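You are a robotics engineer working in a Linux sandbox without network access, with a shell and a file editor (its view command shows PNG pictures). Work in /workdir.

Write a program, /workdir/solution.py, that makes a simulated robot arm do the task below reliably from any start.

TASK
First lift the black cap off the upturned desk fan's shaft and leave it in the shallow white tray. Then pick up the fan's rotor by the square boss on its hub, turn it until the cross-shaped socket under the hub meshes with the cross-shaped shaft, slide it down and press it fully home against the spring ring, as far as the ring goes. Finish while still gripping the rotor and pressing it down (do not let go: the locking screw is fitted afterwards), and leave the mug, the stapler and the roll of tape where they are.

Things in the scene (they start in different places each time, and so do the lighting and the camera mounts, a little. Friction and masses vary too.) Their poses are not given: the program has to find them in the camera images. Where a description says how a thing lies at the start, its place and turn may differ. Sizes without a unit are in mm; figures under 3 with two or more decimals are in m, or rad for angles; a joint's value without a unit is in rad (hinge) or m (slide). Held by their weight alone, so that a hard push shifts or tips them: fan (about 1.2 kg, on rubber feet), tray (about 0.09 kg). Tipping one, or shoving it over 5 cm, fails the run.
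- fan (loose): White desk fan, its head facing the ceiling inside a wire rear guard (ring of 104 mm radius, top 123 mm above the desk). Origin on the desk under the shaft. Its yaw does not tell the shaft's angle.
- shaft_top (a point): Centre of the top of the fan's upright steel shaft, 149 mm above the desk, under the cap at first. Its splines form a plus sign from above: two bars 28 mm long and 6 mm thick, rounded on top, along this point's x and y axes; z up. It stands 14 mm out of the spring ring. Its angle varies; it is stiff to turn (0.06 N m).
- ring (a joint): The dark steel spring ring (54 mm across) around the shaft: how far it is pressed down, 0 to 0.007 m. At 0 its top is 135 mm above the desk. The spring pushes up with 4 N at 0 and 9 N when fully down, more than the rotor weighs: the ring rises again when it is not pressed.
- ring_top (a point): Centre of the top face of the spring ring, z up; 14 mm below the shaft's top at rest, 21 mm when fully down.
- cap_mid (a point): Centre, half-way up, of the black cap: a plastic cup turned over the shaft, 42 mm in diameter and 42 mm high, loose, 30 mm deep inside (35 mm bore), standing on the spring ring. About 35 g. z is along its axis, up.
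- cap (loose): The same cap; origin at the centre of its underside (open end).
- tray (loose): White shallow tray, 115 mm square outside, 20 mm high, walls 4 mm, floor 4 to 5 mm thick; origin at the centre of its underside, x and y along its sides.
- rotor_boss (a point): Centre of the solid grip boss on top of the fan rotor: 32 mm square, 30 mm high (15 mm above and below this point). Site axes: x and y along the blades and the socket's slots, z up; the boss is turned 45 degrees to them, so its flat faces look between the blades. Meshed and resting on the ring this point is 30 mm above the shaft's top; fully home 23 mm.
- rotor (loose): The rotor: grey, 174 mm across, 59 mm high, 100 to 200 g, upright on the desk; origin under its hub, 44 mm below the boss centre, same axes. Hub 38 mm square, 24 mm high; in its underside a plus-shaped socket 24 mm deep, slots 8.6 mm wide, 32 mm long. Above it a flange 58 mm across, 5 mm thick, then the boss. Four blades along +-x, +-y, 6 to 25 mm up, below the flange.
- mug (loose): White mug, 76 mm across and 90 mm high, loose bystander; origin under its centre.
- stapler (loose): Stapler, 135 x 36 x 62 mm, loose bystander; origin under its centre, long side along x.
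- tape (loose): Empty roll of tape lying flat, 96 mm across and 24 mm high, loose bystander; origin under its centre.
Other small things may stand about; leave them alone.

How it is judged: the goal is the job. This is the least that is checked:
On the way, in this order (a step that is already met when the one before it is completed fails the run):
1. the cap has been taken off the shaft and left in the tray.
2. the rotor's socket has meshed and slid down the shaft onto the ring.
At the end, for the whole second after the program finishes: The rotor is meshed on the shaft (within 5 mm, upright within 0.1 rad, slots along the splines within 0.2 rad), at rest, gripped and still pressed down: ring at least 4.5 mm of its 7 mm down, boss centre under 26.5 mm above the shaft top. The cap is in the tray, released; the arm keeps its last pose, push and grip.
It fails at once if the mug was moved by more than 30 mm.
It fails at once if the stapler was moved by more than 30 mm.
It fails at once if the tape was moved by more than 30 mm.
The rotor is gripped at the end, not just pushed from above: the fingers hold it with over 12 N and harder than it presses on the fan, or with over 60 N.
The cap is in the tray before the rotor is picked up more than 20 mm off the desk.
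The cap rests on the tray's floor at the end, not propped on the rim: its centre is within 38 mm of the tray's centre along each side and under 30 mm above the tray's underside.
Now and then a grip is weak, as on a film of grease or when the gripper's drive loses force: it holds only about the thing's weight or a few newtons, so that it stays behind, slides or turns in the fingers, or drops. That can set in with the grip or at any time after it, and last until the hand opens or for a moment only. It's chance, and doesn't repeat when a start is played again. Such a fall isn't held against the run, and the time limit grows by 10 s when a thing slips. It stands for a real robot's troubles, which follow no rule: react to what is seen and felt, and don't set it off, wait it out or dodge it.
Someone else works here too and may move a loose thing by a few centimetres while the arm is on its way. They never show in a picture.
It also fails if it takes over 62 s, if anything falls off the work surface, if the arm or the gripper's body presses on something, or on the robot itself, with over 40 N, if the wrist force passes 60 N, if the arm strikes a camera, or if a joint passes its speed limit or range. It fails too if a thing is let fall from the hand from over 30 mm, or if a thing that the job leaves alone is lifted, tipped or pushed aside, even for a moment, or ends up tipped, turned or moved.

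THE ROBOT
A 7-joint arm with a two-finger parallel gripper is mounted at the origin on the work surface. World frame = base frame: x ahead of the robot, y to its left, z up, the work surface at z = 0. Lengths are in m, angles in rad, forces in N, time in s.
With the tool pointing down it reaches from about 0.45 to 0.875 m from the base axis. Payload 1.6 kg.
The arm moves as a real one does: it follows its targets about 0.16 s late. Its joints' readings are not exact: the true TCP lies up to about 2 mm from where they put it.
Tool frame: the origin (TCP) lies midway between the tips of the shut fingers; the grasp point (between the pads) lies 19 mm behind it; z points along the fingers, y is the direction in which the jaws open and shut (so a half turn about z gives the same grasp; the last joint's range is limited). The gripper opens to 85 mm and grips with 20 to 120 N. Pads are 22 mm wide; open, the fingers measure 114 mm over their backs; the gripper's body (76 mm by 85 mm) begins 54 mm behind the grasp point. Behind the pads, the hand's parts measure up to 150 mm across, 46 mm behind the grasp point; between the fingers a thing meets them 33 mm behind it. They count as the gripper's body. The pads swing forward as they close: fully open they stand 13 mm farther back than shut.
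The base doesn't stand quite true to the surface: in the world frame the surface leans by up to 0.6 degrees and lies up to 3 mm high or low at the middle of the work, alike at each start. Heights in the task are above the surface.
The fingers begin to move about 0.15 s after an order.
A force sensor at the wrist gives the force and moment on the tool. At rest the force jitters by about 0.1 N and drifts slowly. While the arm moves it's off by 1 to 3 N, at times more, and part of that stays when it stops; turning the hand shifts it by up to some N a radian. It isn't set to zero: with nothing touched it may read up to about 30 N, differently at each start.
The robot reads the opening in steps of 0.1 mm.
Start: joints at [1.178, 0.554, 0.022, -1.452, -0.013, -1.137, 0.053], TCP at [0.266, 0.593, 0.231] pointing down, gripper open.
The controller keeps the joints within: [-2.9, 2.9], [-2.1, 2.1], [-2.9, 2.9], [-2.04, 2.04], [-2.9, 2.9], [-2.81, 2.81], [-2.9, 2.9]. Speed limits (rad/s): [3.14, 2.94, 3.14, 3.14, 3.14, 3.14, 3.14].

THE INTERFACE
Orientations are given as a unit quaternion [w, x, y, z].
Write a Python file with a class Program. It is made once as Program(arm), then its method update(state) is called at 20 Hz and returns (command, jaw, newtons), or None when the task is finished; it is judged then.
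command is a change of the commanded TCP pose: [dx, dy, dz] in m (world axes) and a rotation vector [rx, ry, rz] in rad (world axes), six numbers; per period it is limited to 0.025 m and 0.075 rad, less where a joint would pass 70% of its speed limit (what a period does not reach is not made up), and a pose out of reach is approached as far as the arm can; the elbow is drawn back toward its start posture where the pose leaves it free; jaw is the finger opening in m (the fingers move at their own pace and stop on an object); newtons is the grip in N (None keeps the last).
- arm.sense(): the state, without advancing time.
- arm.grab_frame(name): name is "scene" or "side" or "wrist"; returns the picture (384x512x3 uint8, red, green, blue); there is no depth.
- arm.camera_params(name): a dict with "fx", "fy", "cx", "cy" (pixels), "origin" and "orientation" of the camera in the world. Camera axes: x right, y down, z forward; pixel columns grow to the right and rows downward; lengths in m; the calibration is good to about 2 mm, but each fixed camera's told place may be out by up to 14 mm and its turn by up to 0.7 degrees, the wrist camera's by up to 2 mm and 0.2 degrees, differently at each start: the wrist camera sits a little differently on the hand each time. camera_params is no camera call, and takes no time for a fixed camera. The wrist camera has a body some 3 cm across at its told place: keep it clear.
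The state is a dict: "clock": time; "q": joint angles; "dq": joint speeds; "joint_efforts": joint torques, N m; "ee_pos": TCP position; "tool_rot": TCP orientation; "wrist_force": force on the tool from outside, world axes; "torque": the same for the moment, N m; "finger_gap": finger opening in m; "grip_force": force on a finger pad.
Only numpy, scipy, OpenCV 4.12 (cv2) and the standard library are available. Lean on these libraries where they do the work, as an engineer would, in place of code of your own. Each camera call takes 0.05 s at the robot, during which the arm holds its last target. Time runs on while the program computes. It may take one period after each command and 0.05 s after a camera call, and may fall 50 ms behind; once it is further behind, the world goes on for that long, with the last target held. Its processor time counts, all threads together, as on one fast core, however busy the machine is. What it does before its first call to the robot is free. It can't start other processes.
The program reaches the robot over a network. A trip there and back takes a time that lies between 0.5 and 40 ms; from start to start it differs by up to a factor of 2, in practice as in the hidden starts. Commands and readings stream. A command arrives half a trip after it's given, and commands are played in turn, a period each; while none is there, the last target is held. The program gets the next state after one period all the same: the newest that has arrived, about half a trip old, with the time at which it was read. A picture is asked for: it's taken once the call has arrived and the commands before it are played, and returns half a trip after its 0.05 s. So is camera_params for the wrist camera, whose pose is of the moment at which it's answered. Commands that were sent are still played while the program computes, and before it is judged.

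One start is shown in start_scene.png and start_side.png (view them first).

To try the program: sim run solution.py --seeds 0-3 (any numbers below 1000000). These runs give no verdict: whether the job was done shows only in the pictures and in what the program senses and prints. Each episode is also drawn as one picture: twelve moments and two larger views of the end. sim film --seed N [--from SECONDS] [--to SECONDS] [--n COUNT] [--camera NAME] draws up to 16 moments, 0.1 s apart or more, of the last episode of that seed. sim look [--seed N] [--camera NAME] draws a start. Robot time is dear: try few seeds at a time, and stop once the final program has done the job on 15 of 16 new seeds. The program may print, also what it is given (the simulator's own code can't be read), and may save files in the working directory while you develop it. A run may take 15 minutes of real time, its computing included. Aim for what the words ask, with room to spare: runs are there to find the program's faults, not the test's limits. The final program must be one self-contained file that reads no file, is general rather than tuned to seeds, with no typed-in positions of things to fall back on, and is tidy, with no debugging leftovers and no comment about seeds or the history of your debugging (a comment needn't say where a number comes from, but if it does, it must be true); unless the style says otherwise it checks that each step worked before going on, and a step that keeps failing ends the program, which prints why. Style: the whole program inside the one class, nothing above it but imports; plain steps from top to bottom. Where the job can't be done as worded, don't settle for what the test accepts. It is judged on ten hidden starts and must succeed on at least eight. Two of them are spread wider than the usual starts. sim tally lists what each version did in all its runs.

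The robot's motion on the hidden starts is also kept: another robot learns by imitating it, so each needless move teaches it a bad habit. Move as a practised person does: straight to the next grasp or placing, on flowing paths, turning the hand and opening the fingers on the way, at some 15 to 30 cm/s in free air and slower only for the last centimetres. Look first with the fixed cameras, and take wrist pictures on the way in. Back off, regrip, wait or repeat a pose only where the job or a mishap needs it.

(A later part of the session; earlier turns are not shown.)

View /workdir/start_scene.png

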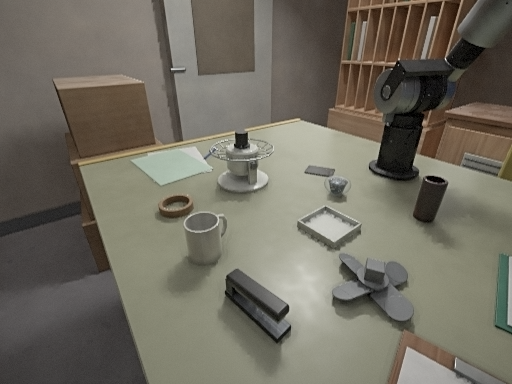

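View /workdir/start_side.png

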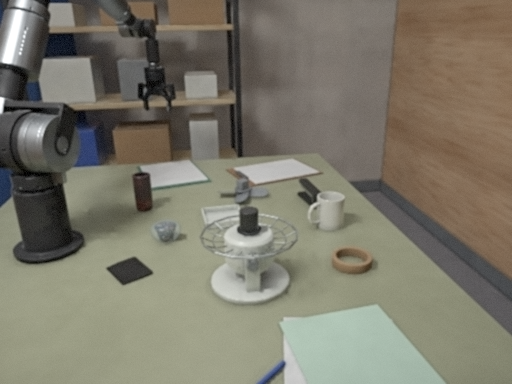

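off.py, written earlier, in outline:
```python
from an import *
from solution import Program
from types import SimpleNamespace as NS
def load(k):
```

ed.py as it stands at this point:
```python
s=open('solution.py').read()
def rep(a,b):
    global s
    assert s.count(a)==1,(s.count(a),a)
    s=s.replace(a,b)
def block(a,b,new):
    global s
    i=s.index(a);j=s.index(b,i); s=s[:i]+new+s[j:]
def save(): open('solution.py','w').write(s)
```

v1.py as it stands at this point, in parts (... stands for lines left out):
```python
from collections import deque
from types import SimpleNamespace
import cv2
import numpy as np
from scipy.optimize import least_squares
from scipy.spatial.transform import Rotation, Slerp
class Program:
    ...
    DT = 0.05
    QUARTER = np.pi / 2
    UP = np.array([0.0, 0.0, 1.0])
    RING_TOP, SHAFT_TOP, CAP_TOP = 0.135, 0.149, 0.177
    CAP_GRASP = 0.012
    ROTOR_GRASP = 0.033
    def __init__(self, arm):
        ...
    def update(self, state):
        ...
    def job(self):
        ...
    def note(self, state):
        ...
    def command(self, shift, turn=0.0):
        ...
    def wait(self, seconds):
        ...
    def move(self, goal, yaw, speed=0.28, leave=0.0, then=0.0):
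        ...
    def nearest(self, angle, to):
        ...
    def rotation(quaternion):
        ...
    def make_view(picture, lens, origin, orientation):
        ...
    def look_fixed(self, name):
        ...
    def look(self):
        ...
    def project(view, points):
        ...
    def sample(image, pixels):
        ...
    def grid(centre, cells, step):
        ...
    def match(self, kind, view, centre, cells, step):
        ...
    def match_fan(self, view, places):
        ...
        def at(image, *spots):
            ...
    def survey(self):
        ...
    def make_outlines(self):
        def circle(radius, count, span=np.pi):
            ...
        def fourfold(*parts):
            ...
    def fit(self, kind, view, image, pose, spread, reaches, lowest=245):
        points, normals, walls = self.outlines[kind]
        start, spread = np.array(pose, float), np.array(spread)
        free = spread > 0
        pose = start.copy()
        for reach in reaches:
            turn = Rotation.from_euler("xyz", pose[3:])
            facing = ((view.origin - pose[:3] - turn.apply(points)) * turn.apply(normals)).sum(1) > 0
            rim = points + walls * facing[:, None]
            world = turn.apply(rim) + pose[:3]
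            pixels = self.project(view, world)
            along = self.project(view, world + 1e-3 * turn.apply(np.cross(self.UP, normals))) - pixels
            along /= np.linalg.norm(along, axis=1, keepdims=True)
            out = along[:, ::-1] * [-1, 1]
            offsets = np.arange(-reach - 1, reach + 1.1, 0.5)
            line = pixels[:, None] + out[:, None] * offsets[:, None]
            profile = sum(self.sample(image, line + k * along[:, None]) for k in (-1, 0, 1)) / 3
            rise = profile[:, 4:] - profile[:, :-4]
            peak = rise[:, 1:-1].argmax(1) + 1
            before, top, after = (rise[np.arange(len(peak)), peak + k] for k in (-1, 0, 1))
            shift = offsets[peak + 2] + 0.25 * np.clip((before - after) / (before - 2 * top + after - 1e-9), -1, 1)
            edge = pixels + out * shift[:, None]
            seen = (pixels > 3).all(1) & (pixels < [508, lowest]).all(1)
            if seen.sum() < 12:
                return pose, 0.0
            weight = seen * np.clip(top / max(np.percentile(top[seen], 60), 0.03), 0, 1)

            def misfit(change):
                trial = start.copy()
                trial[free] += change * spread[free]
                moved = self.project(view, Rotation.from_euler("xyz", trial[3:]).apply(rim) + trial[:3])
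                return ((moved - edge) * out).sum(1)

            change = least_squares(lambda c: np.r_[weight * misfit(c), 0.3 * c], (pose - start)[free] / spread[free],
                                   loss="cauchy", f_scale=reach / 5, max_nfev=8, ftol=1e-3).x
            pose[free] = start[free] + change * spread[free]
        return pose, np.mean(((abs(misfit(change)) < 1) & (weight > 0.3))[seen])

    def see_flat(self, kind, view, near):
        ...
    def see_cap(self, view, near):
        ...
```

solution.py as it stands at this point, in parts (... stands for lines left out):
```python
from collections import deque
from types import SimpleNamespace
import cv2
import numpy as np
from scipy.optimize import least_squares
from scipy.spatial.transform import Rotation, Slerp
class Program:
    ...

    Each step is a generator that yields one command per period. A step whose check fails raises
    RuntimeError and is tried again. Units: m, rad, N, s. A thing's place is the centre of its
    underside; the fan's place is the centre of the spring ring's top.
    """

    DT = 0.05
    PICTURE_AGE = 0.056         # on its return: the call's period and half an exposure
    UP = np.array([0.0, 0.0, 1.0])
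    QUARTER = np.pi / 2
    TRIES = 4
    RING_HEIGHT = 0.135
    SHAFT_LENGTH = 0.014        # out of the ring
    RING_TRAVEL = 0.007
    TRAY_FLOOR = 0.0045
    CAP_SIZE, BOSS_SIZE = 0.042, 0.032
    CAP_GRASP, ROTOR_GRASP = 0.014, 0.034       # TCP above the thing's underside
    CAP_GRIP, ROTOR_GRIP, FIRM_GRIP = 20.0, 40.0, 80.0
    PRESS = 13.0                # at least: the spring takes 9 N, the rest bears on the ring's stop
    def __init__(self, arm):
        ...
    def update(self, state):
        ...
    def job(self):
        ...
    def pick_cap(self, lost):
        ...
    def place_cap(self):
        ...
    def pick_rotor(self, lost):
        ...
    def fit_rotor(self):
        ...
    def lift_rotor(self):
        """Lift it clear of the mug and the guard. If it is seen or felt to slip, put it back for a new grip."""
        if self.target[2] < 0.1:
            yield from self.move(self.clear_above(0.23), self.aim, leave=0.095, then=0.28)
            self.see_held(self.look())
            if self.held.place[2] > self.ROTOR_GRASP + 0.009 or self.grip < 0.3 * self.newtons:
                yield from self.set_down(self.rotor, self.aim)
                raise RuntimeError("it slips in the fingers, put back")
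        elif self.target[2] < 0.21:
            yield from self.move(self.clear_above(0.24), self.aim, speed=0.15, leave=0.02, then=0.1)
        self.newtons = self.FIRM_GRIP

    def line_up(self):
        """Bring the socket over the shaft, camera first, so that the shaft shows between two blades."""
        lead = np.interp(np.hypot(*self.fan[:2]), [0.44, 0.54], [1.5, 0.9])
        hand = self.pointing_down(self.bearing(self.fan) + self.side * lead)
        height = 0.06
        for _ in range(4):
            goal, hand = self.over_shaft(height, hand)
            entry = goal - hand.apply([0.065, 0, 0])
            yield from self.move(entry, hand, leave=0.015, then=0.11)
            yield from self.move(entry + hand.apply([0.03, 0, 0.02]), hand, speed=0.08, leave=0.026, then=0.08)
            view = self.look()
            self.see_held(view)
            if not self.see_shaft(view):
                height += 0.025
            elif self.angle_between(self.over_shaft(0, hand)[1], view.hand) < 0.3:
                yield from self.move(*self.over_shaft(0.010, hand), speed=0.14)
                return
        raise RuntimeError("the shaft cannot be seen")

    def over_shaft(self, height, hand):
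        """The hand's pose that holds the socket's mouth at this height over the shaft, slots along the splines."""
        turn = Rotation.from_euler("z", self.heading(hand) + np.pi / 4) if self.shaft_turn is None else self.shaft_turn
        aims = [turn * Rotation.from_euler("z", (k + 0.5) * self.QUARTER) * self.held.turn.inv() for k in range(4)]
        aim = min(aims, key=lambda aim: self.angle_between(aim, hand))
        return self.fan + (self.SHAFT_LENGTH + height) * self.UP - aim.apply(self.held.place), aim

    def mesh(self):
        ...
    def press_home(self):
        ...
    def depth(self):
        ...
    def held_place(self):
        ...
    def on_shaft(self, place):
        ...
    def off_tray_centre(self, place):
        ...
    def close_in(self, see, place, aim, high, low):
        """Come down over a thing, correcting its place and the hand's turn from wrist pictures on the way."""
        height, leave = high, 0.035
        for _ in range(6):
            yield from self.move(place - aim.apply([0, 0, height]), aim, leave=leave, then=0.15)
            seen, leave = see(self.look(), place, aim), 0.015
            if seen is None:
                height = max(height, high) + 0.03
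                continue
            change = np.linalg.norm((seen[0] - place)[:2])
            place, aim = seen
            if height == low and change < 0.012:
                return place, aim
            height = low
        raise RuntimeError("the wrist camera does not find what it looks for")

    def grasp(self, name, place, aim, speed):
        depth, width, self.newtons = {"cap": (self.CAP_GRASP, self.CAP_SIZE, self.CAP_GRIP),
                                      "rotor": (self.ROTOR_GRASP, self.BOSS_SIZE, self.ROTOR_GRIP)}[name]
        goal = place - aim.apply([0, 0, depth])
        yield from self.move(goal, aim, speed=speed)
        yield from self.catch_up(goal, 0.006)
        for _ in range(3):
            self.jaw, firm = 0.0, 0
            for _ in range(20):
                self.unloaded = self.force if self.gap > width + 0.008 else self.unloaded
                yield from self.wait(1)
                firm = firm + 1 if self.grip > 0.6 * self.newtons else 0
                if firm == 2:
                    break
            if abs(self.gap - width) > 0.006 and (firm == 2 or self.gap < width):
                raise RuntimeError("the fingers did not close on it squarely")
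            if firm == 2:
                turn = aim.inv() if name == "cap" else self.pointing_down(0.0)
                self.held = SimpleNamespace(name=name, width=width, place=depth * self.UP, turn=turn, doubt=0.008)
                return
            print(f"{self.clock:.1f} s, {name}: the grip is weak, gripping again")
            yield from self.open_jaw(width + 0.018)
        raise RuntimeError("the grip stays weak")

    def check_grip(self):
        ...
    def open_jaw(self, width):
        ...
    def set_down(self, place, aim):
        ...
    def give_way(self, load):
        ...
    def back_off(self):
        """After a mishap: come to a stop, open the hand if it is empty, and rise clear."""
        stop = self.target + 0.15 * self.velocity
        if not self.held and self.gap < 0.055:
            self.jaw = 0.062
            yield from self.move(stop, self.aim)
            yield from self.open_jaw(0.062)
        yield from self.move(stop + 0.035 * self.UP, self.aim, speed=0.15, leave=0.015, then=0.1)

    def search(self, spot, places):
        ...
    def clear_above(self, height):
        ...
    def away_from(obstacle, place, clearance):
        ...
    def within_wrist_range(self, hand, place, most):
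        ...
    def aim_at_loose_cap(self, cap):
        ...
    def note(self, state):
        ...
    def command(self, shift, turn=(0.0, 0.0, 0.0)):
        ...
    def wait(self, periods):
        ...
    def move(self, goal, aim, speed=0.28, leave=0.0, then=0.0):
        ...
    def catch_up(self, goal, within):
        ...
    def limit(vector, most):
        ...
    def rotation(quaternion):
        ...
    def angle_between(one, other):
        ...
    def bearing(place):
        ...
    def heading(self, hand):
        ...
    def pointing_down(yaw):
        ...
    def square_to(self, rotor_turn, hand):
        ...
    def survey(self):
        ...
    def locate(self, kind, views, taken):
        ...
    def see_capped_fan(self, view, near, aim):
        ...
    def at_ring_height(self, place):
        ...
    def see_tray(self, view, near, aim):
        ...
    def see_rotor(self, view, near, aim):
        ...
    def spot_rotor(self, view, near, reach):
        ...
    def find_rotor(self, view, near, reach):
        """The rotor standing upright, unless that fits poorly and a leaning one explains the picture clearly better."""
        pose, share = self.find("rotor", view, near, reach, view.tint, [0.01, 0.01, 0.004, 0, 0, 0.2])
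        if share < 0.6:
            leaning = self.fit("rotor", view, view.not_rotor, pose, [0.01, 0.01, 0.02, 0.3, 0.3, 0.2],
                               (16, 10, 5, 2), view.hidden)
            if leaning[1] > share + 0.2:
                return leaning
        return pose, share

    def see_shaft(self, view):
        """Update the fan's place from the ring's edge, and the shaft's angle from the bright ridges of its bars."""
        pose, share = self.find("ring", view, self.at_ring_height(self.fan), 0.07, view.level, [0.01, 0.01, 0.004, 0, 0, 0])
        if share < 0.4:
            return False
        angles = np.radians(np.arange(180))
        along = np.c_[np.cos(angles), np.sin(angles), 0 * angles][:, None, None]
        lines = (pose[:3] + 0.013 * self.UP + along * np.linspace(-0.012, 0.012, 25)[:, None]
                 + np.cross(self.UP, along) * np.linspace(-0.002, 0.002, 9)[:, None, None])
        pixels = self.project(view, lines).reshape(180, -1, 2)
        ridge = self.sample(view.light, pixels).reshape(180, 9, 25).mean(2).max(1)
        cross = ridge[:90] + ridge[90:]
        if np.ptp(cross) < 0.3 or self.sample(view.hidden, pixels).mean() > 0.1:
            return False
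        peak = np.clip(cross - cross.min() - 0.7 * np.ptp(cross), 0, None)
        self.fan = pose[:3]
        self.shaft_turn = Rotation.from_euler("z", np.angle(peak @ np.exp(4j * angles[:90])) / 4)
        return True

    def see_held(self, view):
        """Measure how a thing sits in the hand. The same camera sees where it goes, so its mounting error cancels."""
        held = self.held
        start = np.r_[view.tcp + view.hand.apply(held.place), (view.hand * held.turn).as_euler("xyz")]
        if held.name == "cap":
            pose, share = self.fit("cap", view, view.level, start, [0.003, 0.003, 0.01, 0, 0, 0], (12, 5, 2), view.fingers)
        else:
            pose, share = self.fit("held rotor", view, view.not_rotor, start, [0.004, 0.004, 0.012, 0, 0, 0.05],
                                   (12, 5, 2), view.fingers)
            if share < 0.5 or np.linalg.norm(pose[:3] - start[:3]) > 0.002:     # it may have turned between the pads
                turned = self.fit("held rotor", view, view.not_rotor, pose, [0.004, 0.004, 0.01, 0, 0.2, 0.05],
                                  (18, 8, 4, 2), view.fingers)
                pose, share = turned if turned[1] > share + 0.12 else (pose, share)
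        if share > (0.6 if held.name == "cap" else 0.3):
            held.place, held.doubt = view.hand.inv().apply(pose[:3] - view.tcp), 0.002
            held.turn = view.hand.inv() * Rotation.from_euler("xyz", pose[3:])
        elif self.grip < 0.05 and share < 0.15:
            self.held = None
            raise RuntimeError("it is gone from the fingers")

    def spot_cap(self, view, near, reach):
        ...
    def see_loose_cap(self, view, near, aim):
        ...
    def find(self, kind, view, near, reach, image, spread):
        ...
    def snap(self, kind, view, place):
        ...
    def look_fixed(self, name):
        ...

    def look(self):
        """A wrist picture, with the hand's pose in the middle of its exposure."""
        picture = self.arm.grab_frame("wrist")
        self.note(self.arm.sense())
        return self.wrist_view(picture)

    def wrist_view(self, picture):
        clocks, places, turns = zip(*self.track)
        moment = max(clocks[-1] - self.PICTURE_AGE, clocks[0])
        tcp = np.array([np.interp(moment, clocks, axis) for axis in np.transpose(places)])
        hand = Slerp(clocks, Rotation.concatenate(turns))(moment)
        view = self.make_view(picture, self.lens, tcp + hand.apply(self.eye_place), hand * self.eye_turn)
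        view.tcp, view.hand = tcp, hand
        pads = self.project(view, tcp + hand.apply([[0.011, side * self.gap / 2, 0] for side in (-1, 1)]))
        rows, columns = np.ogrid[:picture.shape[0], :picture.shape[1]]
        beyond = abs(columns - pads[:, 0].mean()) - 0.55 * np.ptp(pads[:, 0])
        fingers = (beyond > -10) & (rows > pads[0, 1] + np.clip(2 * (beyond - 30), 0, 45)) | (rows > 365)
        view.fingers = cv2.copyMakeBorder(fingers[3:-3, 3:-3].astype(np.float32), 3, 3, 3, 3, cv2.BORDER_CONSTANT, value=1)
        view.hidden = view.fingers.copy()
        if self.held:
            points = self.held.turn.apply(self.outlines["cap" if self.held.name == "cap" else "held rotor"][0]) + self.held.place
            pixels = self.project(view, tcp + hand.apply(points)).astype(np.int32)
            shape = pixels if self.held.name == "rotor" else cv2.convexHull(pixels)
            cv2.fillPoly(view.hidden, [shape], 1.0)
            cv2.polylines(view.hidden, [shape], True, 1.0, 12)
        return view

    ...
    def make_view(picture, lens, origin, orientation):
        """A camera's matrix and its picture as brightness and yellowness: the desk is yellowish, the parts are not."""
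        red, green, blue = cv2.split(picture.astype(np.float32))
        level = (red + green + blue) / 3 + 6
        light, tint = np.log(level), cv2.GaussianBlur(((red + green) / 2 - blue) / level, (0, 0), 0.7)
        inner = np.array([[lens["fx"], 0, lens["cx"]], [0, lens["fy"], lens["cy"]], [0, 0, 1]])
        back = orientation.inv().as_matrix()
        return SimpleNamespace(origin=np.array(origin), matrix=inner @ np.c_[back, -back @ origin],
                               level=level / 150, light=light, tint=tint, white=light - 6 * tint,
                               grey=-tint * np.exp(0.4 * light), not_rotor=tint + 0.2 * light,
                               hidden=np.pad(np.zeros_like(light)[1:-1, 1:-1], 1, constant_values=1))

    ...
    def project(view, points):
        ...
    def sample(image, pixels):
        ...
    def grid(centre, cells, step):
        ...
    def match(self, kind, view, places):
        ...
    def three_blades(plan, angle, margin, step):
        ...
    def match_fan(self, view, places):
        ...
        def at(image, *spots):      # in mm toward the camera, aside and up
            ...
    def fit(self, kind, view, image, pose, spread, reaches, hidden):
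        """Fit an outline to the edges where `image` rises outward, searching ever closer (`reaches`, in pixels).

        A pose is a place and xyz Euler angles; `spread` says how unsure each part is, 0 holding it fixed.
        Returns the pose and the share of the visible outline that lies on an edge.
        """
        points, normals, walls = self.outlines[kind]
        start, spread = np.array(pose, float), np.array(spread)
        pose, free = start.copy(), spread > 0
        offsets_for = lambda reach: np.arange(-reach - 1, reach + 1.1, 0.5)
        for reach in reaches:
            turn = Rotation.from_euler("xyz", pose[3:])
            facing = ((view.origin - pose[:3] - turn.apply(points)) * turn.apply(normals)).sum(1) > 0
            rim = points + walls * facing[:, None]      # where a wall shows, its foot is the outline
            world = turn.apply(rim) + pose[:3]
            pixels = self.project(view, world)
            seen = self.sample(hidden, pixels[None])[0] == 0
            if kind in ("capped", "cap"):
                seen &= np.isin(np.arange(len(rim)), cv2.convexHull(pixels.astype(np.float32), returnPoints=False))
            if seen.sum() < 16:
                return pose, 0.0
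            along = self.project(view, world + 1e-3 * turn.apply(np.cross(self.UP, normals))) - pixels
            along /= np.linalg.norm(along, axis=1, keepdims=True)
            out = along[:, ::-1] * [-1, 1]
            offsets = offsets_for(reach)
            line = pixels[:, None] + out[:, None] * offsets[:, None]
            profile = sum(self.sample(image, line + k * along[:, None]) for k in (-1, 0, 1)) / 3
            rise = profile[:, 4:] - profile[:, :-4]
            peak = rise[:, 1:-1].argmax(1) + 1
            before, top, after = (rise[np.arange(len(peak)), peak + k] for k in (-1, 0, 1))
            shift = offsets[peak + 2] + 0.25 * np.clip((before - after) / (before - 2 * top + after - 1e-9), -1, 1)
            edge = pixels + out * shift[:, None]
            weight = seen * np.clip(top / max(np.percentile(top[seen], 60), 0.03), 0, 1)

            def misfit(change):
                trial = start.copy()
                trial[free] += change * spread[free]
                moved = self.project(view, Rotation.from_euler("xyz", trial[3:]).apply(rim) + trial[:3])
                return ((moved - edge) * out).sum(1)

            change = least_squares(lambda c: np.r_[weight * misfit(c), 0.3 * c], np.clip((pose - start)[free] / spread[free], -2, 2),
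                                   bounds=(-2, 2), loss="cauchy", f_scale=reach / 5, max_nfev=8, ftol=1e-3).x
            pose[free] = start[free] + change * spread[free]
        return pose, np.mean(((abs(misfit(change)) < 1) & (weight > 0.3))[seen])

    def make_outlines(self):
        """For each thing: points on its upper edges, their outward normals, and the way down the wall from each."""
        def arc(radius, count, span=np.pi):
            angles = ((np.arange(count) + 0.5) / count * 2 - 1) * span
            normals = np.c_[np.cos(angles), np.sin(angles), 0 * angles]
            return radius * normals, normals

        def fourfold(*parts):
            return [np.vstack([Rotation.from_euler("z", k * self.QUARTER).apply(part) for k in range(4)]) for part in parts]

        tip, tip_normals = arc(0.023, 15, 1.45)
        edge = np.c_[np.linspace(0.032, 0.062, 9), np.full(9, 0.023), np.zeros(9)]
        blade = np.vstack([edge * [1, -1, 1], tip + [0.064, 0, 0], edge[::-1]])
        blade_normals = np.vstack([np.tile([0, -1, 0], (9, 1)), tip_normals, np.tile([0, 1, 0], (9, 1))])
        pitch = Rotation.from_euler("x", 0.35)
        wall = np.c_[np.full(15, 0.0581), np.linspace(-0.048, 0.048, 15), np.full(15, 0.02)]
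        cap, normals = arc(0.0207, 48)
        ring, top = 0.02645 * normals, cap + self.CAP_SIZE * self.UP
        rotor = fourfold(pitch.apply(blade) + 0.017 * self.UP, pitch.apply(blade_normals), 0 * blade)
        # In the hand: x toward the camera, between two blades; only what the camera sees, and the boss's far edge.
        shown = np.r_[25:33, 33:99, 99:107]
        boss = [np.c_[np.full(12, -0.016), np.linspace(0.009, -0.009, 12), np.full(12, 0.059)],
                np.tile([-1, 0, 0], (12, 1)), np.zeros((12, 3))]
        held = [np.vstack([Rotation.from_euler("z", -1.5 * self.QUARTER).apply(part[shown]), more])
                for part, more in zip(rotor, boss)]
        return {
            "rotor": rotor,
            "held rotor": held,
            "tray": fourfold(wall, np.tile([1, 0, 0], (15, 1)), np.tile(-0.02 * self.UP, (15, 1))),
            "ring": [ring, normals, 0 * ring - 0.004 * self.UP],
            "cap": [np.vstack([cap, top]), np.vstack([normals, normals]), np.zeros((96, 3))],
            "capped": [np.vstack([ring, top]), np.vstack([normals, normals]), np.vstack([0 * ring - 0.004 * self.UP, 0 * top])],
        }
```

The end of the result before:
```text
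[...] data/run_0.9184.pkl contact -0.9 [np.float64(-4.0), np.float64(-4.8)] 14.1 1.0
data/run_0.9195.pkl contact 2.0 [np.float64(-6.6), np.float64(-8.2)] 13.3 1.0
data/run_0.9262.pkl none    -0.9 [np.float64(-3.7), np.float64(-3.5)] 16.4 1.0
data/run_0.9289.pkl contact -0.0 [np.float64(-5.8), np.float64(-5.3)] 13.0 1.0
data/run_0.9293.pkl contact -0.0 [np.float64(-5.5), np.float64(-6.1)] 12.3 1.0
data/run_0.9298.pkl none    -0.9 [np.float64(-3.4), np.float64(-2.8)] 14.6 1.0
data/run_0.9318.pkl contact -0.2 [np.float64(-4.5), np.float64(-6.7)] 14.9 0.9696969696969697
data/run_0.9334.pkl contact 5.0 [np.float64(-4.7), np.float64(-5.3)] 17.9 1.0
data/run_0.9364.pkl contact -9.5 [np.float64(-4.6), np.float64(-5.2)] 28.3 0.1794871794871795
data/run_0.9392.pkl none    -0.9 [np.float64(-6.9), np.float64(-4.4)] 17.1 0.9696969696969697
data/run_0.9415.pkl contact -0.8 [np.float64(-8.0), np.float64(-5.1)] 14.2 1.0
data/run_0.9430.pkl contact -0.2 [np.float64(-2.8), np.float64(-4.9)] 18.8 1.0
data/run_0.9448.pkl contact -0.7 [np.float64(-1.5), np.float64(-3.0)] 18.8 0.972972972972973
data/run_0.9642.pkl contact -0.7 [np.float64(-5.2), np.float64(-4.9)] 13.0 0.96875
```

```bash
cd /workdir; cat > t7.py <<'E'
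from off import *
import glob
o=[]
for f in sorted(glob.glob('data/run_*'))[:8]:
    L,P=load(f[9:-4]); P.grip=50
    F=[x for x in L['fits'] if x[1]=='ring' and x[3]>.6 and L['views'][x[0]]['held'] and L['views'][x[0]]['held']['name']=='rotor']
    i=F[0][0]; v=view(L,P,i); P.held.turn=P.pointing_down(0)
    start=np.r_[v.tcp+v.hand.apply(P.held.place),(v.hand*P.held.turn).as_euler('xyz')]
    p,s=P.fit('held rotor',v,v.not_rotor,start,[.004,.004,.012,0,0,.05],(12,5,2),v.fingers)
    im=cv2.resize(L['views'][i]['im'],None,fx=2,fy=2)
    for u in P.project(v,R.from_euler('xyz',p[3:]).apply(P.outlines['held rotor'][0])+p[:3]): cv2.circle(im,tuple((u*2+.5).round().astype(int)),1,(255,0,0),-1)
    o.append(im[380:720,300:780]); print(s)
cv2.imwrite('m1.png',np.vstack([np.hstack(o[:4]),np.hstack(o[4:])])[...,::-1])
E
python3 t7.py
```

View /workdir/m1.png

```text
0.7126436781609196
0.788235294117647
0.6818181818181818
0.813953488372093
0.7058823529411765
0.7325581395348837
0.4827586206896552
0.7011494252873564
```

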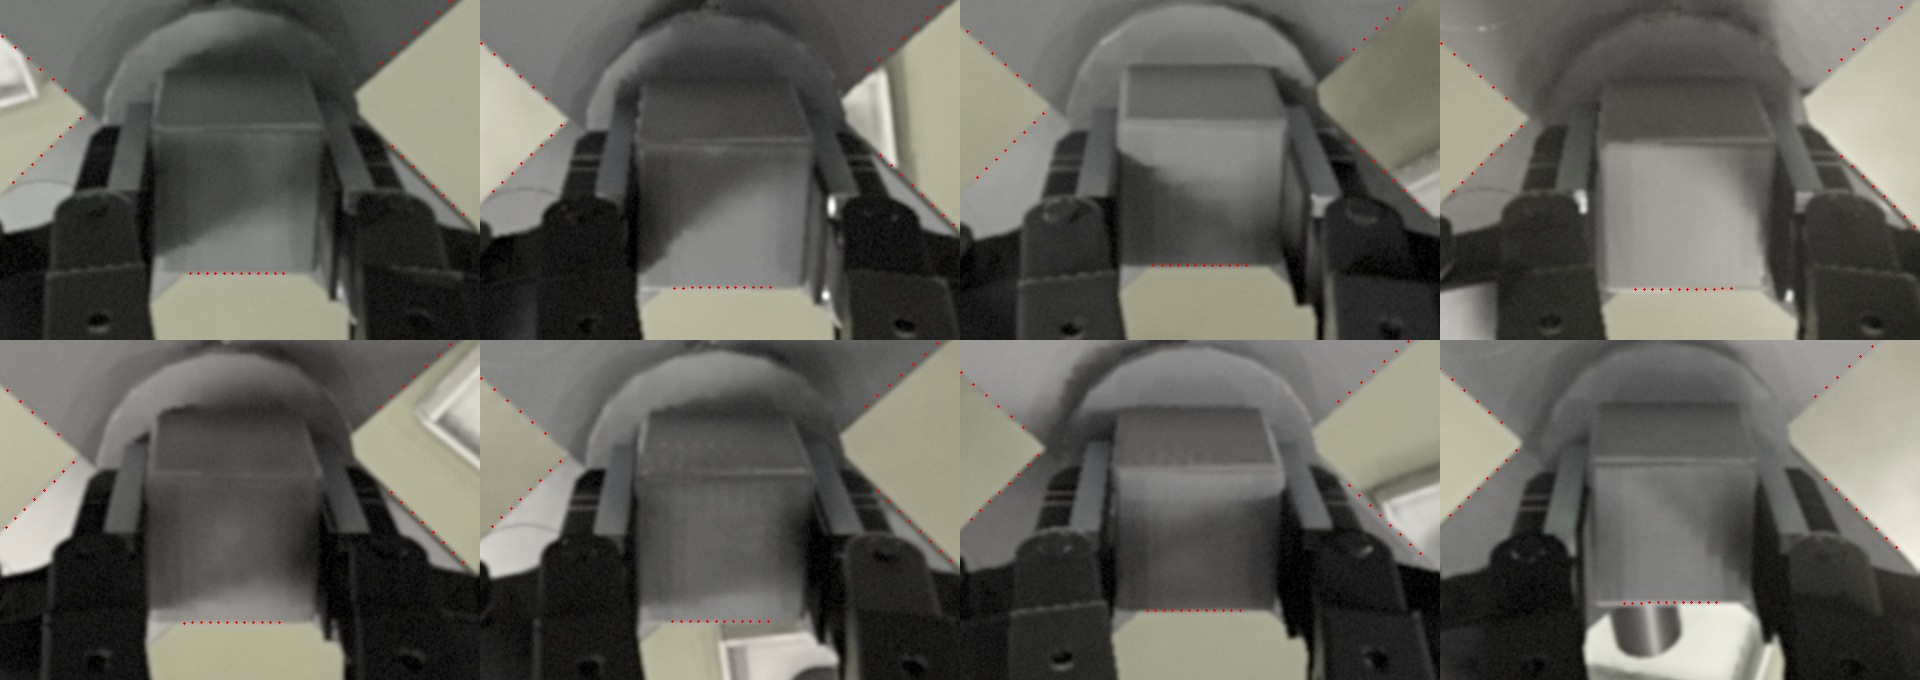

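```bash
cd /workdir; python3 - <<'E'
from ed import *
block("        rotor = fourfold(pitch","            \"tray\": fourfold",'''        return {
            "rotor": fourfold(pitch.apply(blade) + 0.017 * self.UP, pitch.apply(blade_normals), 0 * blade),
''')
block('            pose, share = self.fit("held rotor"',"        if share > (0.6",'''            upright = self.fit("rotor", view, view.not_rotor, start, [0.004, 0.004, 0.012, 0, 0, 0.05], (12, 5, 2),
                               view.fingers)
            pose, share = self.or_leaning(view, upright, 0.45, view.fingers)
''')
block('        """The rotor standing upright, unless',"    def see_shaft",'''        upright = self.find("rotor", view, near, reach, view.tint, [0.01, 0.01, 0.004, 0, 0, 0.2])
        return self.or_leaning(view, upright, 0.6, view.hidden)

    def or_leaning(self, view, upright, enough, hidden):
        """The upright rotor's fit, unless that is poor and a leaning rotor explains the picture clearly better."""
        if upright[1] >= enough:
            return upright
        leaning = self.fit("rotor", view, view.not_rotor, upright[0], [0.01, 0.01, 0.02, 0.3, 0.3, 0.2],
                           (16, 10, 5, 2), hidden)
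        return leaning if leaning[1] > upright[1] + 0.2 else upright

''')
rep('self.outlines["cap" if self.held.name == "cap" else "held rotor"][0]','self.outlines[self.held.name][0]')
rep('"z", (k + 0.5) * self.QUARTER) * self.held.turn.inv()','"z", k * self.QUARTER) * self.held.turn.inv()')
rep('''Rotation.from_euler("z", self.heading(hand) + np.pi / 4) if self.shaft_turn''','''hand * self.held.turn if self.shaft_turn''')
rep("else self.pointing_down(0.0)","else self.pointing_down(np.pi / 4)")
rep("view.tcp), 0.002","view.tcp), 0.003")
rep('''        if self.target[2] < 0.1:
''','''        if self.target[2] < 0.1:
            from_guard = self.away_from(self.fan, self.target, 0.195)
            if from_guard.any():        # a dropped rotor may lie with a blade under the guard
                yield from self.move(self.target + from_guard + 0.05 * self.UP, self.aim, speed=0.1, leave=0.005, then=0.1)
''')
rep('''        if np.ptp(cross) < 0.3 or self.sample(view.hidden, pixels).mean() > 0.1:
            return False
''','''        if self.sample(view.hidden, pixels).mean() > 0.1:
            self.fan = np.r_[pose[:2], self.fan[2]] if share > 0.7 else self.fan
            return False
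        if np.ptp(cross) < 0.3:
            return False
''')
rep("height += 0.025","height += 0.015")
rep('''        if not self.held and self.gap < 0.055:
            self.jaw = 0.062
            yield from self.move(stop, self.aim)
            yield from self.open_jaw(0.062)
''','''        if not self.held and self.jaw == 0.0:
            self.jaw = np.clip(self.gap + 0.02, 0.062, 0.085)
            yield from self.move(stop, self.aim)
            yield from self.open_jaw(self.jaw)
''')
rep('''        offsets_for = lambda reach: np.arange(-reach - 1, reach + 1.1, 0.5)
''','')
rep("offsets = offsets_for(reach)","offsets = np.arange(-reach - 1, reach + 1.1, 0.5)")
block("            change = least_squares(","            pose[free] =",'''            change = np.clip((pose - start)[free] / spread[free], -2, 2)
            change = least_squares(lambda trial: np.r_[weight * misfit(trial), 0.3 * trial], change, bounds=(-2, 2),
                                   loss="cauchy", f_scale=reach / 5, max_nfev=8, ftol=1e-3).x
''')
rep("# on its return: the call's period and half an exposure","# how old a wrist picture is when the call returns")
rep('''        """For each thing: points on its upper edges, their outward normals, and the way down the wall from each."""''',
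'''        """For each thing: points on its edges, their outward normals, and the way down the wall from each.

        The sizes are those that show in the wrist pictures, where round parts have facets and edges are blurred.
        """''')
rep('''        """A wrist picture, with the hand's pose in the middle of its exposure."""
''','')
rep('''    def wrist_view(self, picture):
''','''    def wrist_view(self, picture):
        """The view from where the hand was when the picture was taken; masks mark the fingers and what they hold."""
''')
rep('''        """A camera's matrix and its picture as brightness and yellowness: the desk is yellowish, the parts are not."""''',
'''        """A camera's matrix, and mixes of its picture's brightness and yellow tint: the desk has it, the parts do not."""''')
block("        height, leave = high, 0.035","    def grasp(",'''        height, leave = high, 0.035
        for _ in range(5):
            yield from self.move(place - aim.apply([0, 0, height]), aim, leave=leave, then=0.15)
            seen, leave = see(self.look(), place, aim), 0.015
            if seen is None:
                height = max(height, high) + 0.03
                continue
            change = np.linalg.norm((seen[0] - place)[:2])
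            place, aim = seen
            if height == low and change < 0.012:
                return place, aim
            height = low
        raise RuntimeError("the wrist camera does not find what it looks for")

''')
save()
E
awk 'length>120{print FILENAME": "FNR": "length}' solution.py; sed -n 275,545p solution.py
```

```text
solution.py: 93: 123
solution.py: 126: 123
solution.py: 341: 122
solution.py: 467: 122
solution.py: 475: 122
solution.py: 498: 124
solution.py: 518: 124
solution.py: 543: 123
solution.py: 625: 123
solution.py: 637: 122
solution.py: 712: 123
solution.py: 780: 124
solution.py: 795: 128
                self.held = SimpleNamespace(name=name, width=width, place=depth * self.UP, turn=turn, doubt=0.008)
                return
            print(f"{self.clock:.1f} s, {name}: the grip is weak, gripping again")
            yield from self.open_jaw(width + 0.018)
        raise RuntimeError("the grip stays weak")

    def check_grip(self):
        if self.held and self.gap < self.held.width - 0.008:
            self.held = None
            raise RuntimeError("it slipped out of the fingers")

    def open_jaw(self, width):
        self.jaw, self.held = width, None
        for _ in range(14):
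            yield from self.wait(1)
            if self.gap > width - 0.014 and self.grip < 1.0:
                break

    def set_down(self, place, aim):
        """Lower the held thing to a place, the last millimetres by feel, and open the hand."""
        goal, doubt = place - aim.apply(self.held.place), self.held.doubt
        yield from self.move(goal + doubt * self.UP, aim, speed=0.15)
        unloaded = self.force[2]
        while self.force[2] - unloaded < 3.0 and self.target[2] > goal[2] - doubt:
            yield self.command(-0.007 * self.DT * self.UP)
            self.check_grip()
        if self.force[2] - unloaded >= 3.0:
            yield self.command((self.tcp[2] + 0.0005 - self.target[2]) * self.UP)
        yield from self.open_jaw(self.held.width + 0.018)

    def give_way(self, load):
        sideways = load * [1, 1, 0]
        size = np.linalg.norm(sideways)
        return sideways / max(size, 1e-9) * np.clip(size - 1.5, 0, 8) * 0.0006 * self.DT

    def back_off(self):
        """After a mishap: come to a stop, open the hand if it is empty, and rise clear."""
        stop = self.target + 0.15 * self.velocity
        if not self.held and self.jaw == 0.0:
            self.jaw = np.clip(self.gap + 0.02, 0.062, 0.085)
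            yield from self.move(stop, self.aim)
            yield from self.open_jaw(self.jaw)
        yield from self.move(stop + 0.035 * self.UP, self.aim, speed=0.15, leave=0.015, then=0.1)

    def search(self, spot, places):
        """Look for a lost thing from high over each of these places in turn."""
        for place in places:
            aim = self.within_wrist_range(self.pointing_down(self.heading(self.aim)), place, 1.8)
            if self.target[2] < 0.2:
                yield from self.move(self.clear_above(0.27), aim, leave=0.05, then=0.2)
            yield from self.move(np.r_[place[:2], 0.27], aim)
            found = spot(self.look(), place * [1, 1, 0], 0.21)
            if found is not None:
                return found
        raise RuntimeError("it cannot be found")

    def clear_above(self, height):
        return np.r_[self.target[:2], height]

    @staticmethod
    def away_from(obstacle, place, clearance):
        """The level shift that would put a place this far from an obstacle; zero if it is already."""
        way = (place - obstacle) * [1, 1, 0]
        return way * max(clearance / (np.linalg.norm(way) + 1e-9) - 1, 0.0)

    def within_wrist_range(self, hand, place, most):
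        """The hand turned back to at most this angle from the arm's plane; near the base the last joint has less room."""
        angle = (self.heading(hand) - self.bearing(place) + np.pi) % (2 * np.pi) - np.pi
        room = most - np.interp(np.hypot(*place[:2]), [0.42, 0.49], [1.0, 0.0])
        return Rotation.from_euler("z", np.clip(angle, -most, room) - angle) * hand

    def aim_at_loose_cap(self, cap):
        """Square to the cap or, beside the guard or the base, leaning away from them with the hand's narrow side."""
        from_guard = self.away_from(self.fan, cap, 0.2) * (cap[2] < 0.05)
        lean = self.limit(5.5 * from_guard + 4.0 * self.away_from(np.zeros(3), cap, 0.44), 0.55)
        if not lean.any():
            return self.square_to(self.cap_turn, self.within_wrist_range(self.aim, cap, 1.0))
        yaw = self.bearing(lean if lean @ cap > 0 else -lean)
        return Rotation.from_rotvec(np.cross(self.UP, lean)) * self.pointing_down(yaw)

    # ---------------------------------------------------------------- motion

    def note(self, state):
        self.clock, self.gap, self.grip = state["clock"], state["finger_gap"], state["grip_force"]
        self.tcp, self.force = np.array(state["ee_pos"]), np.array(state["wrist_force"])
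        self.hand = self.rotation(state["tool_rot"])
        if not self.track or self.clock > self.track[-1][0]:
            self.track.append((self.clock, self.tcp, self.hand))

    def command(self, shift, turn=(0.0, 0.0, 0.0)):
        shift, turn = self.limit(shift, 0.024), self.limit(turn, 0.07)
        self.target, self.aim = self.target + shift, Rotation.from_rotvec(turn) * self.aim
        return np.r_[shift, turn], self.jaw, self.newtons

    def wait(self, periods):
        self.velocity, self.spin = np.zeros(3), np.zeros(3)
        for _ in range(periods):
            yield self.command(np.zeros(3))

    def move(self, goal, aim, speed=0.28, leave=0.0, then=0.0):
        """Steer to a pose and stop there or, given `leave`, hand over that far from it at about the speed `then`."""
        unloaded = self.force[2]
        for _ in range(200):
            way, turn = goal - self.target, (aim * self.aim.inv()).as_rotvec()
            distance, angle = np.linalg.norm(way), np.linalg.norm(turn)
            if distance <= leave and angle < 0.12 and leave:
                return
            if distance < 0.001 and angle < 0.01:
                self.velocity, self.spin = np.zeros(3), np.zeros(3)
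                yield self.command(way, turn)
                return
            ahead = max(distance - leave, 0.0)
            pace = min(speed, np.sqrt(then**2 + 0.8 * ahead), distance / 0.08)
            wanted = way * pace / max(distance, 1e-9)
            if distance > 0.1:      # bend the path around the base, where the arm cannot reach
                radius = np.hypot(*self.target[:2])
                outward = self.target * [1, 1, 0] / radius
                room = max(radius - min(0.45, np.hypot(*goal[:2])), 0.0)
                wanted += outward * max(0.0, -wanted @ outward - 2.0 * room)
            self.velocity = self.velocity + self.limit(wanted - self.velocity, 0.045)
            rate = self.limit(turn / max(0.18, 0.75 * ahead / max(pace, 0.05)), 1.2)
            self.spin = self.spin + self.limit(rate - self.spin, 0.25)
            yield self.command(self.velocity * self.DT, self.spin * self.DT)
            self.check_grip()
            if self.force[2] - unloaded > 12.0 and way[2] < 0:
                self.velocity = np.zeros(3)
                yield self.command(self.tcp + 0.005 * self.UP - self.target)
                raise RuntimeError("the hand met something on its way down")
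        raise RuntimeError("a move did not end")

    def catch_up(self, goal, within):
        """Let the lagging arm arrive; if it falls short of its target, steer on from where it is."""
        for _ in range(3):
            for _ in range(10):
                if np.linalg.norm(self.tcp - goal) < within:
                    return
                yield from self.wait(1)
            aim, self.target, self.aim = self.aim, self.tcp, self.hand
            yield from self.move(goal, aim, speed=0.08)
        raise RuntimeError("the arm cannot reach it")

    @staticmethod
    def limit(vector, most):
        return np.asarray(vector) * min(1.0, most / (np.linalg.norm(vector) + 1e-12))

    @staticmethod
    def rotation(quaternion):
        return Rotation.from_quat(np.roll(quaternion, -1))

    @staticmethod
    def angle_between(one, other):
        return (one * other.inv()).magnitude()

    @staticmethod
    def bearing(place):
        return np.arctan2(place[1], place[0])

    def heading(self, hand):
        return self.bearing(hand.apply([1, 0, 0]))

    @staticmethod
    def pointing_down(yaw):
        return Rotation.from_euler("xz", [np.pi, yaw])

    def square_to(self, rotor_turn, hand):
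        """Of the four grasps on the boss's faces, the one nearest to this turn of the hand."""
        grasps = [rotor_turn * self.pointing_down((k + 0.5) * self.QUARTER) for k in range(4)]
        return min(grasps, key=lambda grasp: self.angle_between(grasp, hand))

    # ---------------------------------------------------------------- finding things

    def survey(self):
        """Rough places of the fan, the tray and the rotor from the two fixed cameras."""
        self.lens = self.arm.camera_params("wrist")
        self.eye_place = self.hand.inv().apply(self.lens["origin"] - self.tcp)
        self.eye_turn = self.hand.inv() * self.rotation(self.lens["orientation"])
        self.target, self.aim, self.unloaded = self.tcp, self.hand, self.force
        self.first_views = [self.look_fixed("scene"), self.look_fixed("side")]
        fan, _ = self.locate("fan", self.first_views, [])
        self.tray, self.tray_turn = self.locate("tray", self.first_views, [fan])
        self.rotor, self.rotor_turn = self.locate("rotor", self.first_views, [fan, self.tray])
        self.fan = self.at_ring_height(fan)
        self.side = np.sign(self.bearing(fan) - self.bearing(self.rotor))

    def locate(self, kind, views, taken):
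        places = self.grid(np.array([0.58, 0.0, 0.0]), 80, 0.006)[:, 25:-30]
        reach = np.linalg.norm(places, axis=2)
        free = (reach > 0.38) & (reach < 0.88)
        for place in taken:
            free &= np.linalg.norm(places - place * [1, 1, 0], axis=2) > 0.13
        found = [self.match_fan(view, places) if kind == "fan" else self.match(kind, view, places) for view in views]
        # Peaks are widened, because the cameras' mounts are out by a centimetre or two.
        a, b = [cv2.GaussianBlur(cv2.dilate(np.clip(score, 0, 1)**2, np.ones((5, 5))), (0, 0), 1.5) for score, _ in found]
        total = free * ((np.sqrt(a) + np.sqrt(b))**2 if kind == "fan" else a + b)
        place = places[np.unravel_index(total.argmax(), total.shape)]
        near = np.linalg.norm(places - place, axis=2) < 0.03
        score, angle = max(found, key=lambda pair: pair[0][near].max())
        return place, Rotation.from_euler("z", angle[near][score[near].argmax()])

    def see_capped_fan(self, view, near, aim):
        pose, share = self.find("capped", view, self.at_ring_height(near), 0.09, view.level, [0.01, 0.01, 0.004, 0, 0, 0])
        return (pose[:3], aim) if share > 0.5 else None

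    def at_ring_height(self, place):
        return np.r_[place[:2], self.RING_HEIGHT]

    def see_tray(self, view, near, aim):
        self.see_held(view)
        pose, share = self.find("tray", view, near, 0.09, -view.white, [0.01, 0.01, 0.004, 0, 0, 0.2])
        if share < 0.5:
            return None
        self.tray_turn = Rotation.from_euler("z", pose[5])
        return pose[:3], aim

    def see_rotor(self, view, near, aim):
        pose, share = self.find_rotor(view, near, 0.09)
        if share < 0.45:
            return None
        self.rotor_turn = Rotation.from_euler("xyz", pose[3:])
        return pose[:3], self.square_to(self.rotor_turn, aim)

    def spot_rotor(self, view, near, reach):
        """A dropped rotor, on the desk or on the fan."""
        pose, share = max(self.find_rotor(view, near, reach), self.find_rotor(view, self.fan, 0.07), key=lambda fit: fit[1])
        if share < 0.4:
            return None
        self.rotor_turn = Rotation.from_euler("xyz", pose[3:])
        return pose[:3]

    def find_rotor(self, view, near, reach):
        upright = self.find("rotor", view, near, reach, view.tint, [0.01, 0.01, 0.004, 0, 0, 0.2])
        return self.or_leaning(view, upright, 0.6, view.hidden)

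    def or_leaning(self, view, upright, enough, hidden):
        """The upright rotor's fit, unless that is poor and a leaning rotor explains the picture clearly better."""
        if upright[1] >= enough:
            return upright
        leaning = self.fit("rotor", view, view.not_rotor, upright[0], [0.01, 0.01, 0.02, 0.3, 0.3, 0.2],
                           (16, 10, 5, 2), hidden)
        return leaning if leaning[1] > upright[1] + 0.2 else upright

    def see_shaft(self, view):
        """Update the fan's place from the ring's edge, and the shaft's angle from the bright ridges of its bars."""
        pose, share = self.find("ring", view, self.at_ring_height(self.fan), 0.07, view.level, [0.01, 0.01, 0.004, 0, 0, 0])
        if share < 0.4:
            return False
        angles = np.radians(np.arange(180))
        along = np.c_[np.cos(angles), np.sin(angles), 0 * angles][:, None, None]
        lines = (pose[:3] + 0.013 * self.UP + along * np.linspace(-0.012, 0.012, 25)[:, None]
                 + np.cross(self.UP, along) * np.linspace(-0.002, 0.002, 9)[:, None, None])
        pixels = self.project(view, lines).reshape(180, -1, 2)
        ridge = self.sample(view.light, pixels).reshape(180, 9, 25).mean(2).max(1)
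        cross = ridge[:90] + ridge[90:]
        if self.sample(view.hidden, pixels).mean() > 0.1:
            self.fan = np.r_[pose[:2], self.fan[2]] if share > 0.7 else self.fan
            return False
        if np.ptp(cross) < 0.3:
            return False
        peak = np.clip(cross - cross.min() - 0.7 * np.ptp(cross), 0, None)
        self.fan = pose[:3]
        self.shaft_turn = Rotation.from_euler("z", np.angle(peak @ np.exp(4j * angles[:90])) / 4)
        return True

    def see_held(self, view):
        """Measure how a thing sits in the hand. The same camera sees where it goes, so its mounting error cancels."""
        held = self.held
        start = np.r_[view.tcp + view.hand.apply(held.place), (view.hand * held.turn).as_euler("xyz")]
        if held.name == "cap":
            pose, share = self.fit("cap", view, view.level, start, [0.003, 0.003, 0.01, 0, 0, 0], (12, 5, 2), view.fingers)
        else:
            upright = self.fit("rotor", view, view.not_rotor, start, [0.004, 0.004, 0.012, 0, 0, 0.05], (12, 5, 2),
```

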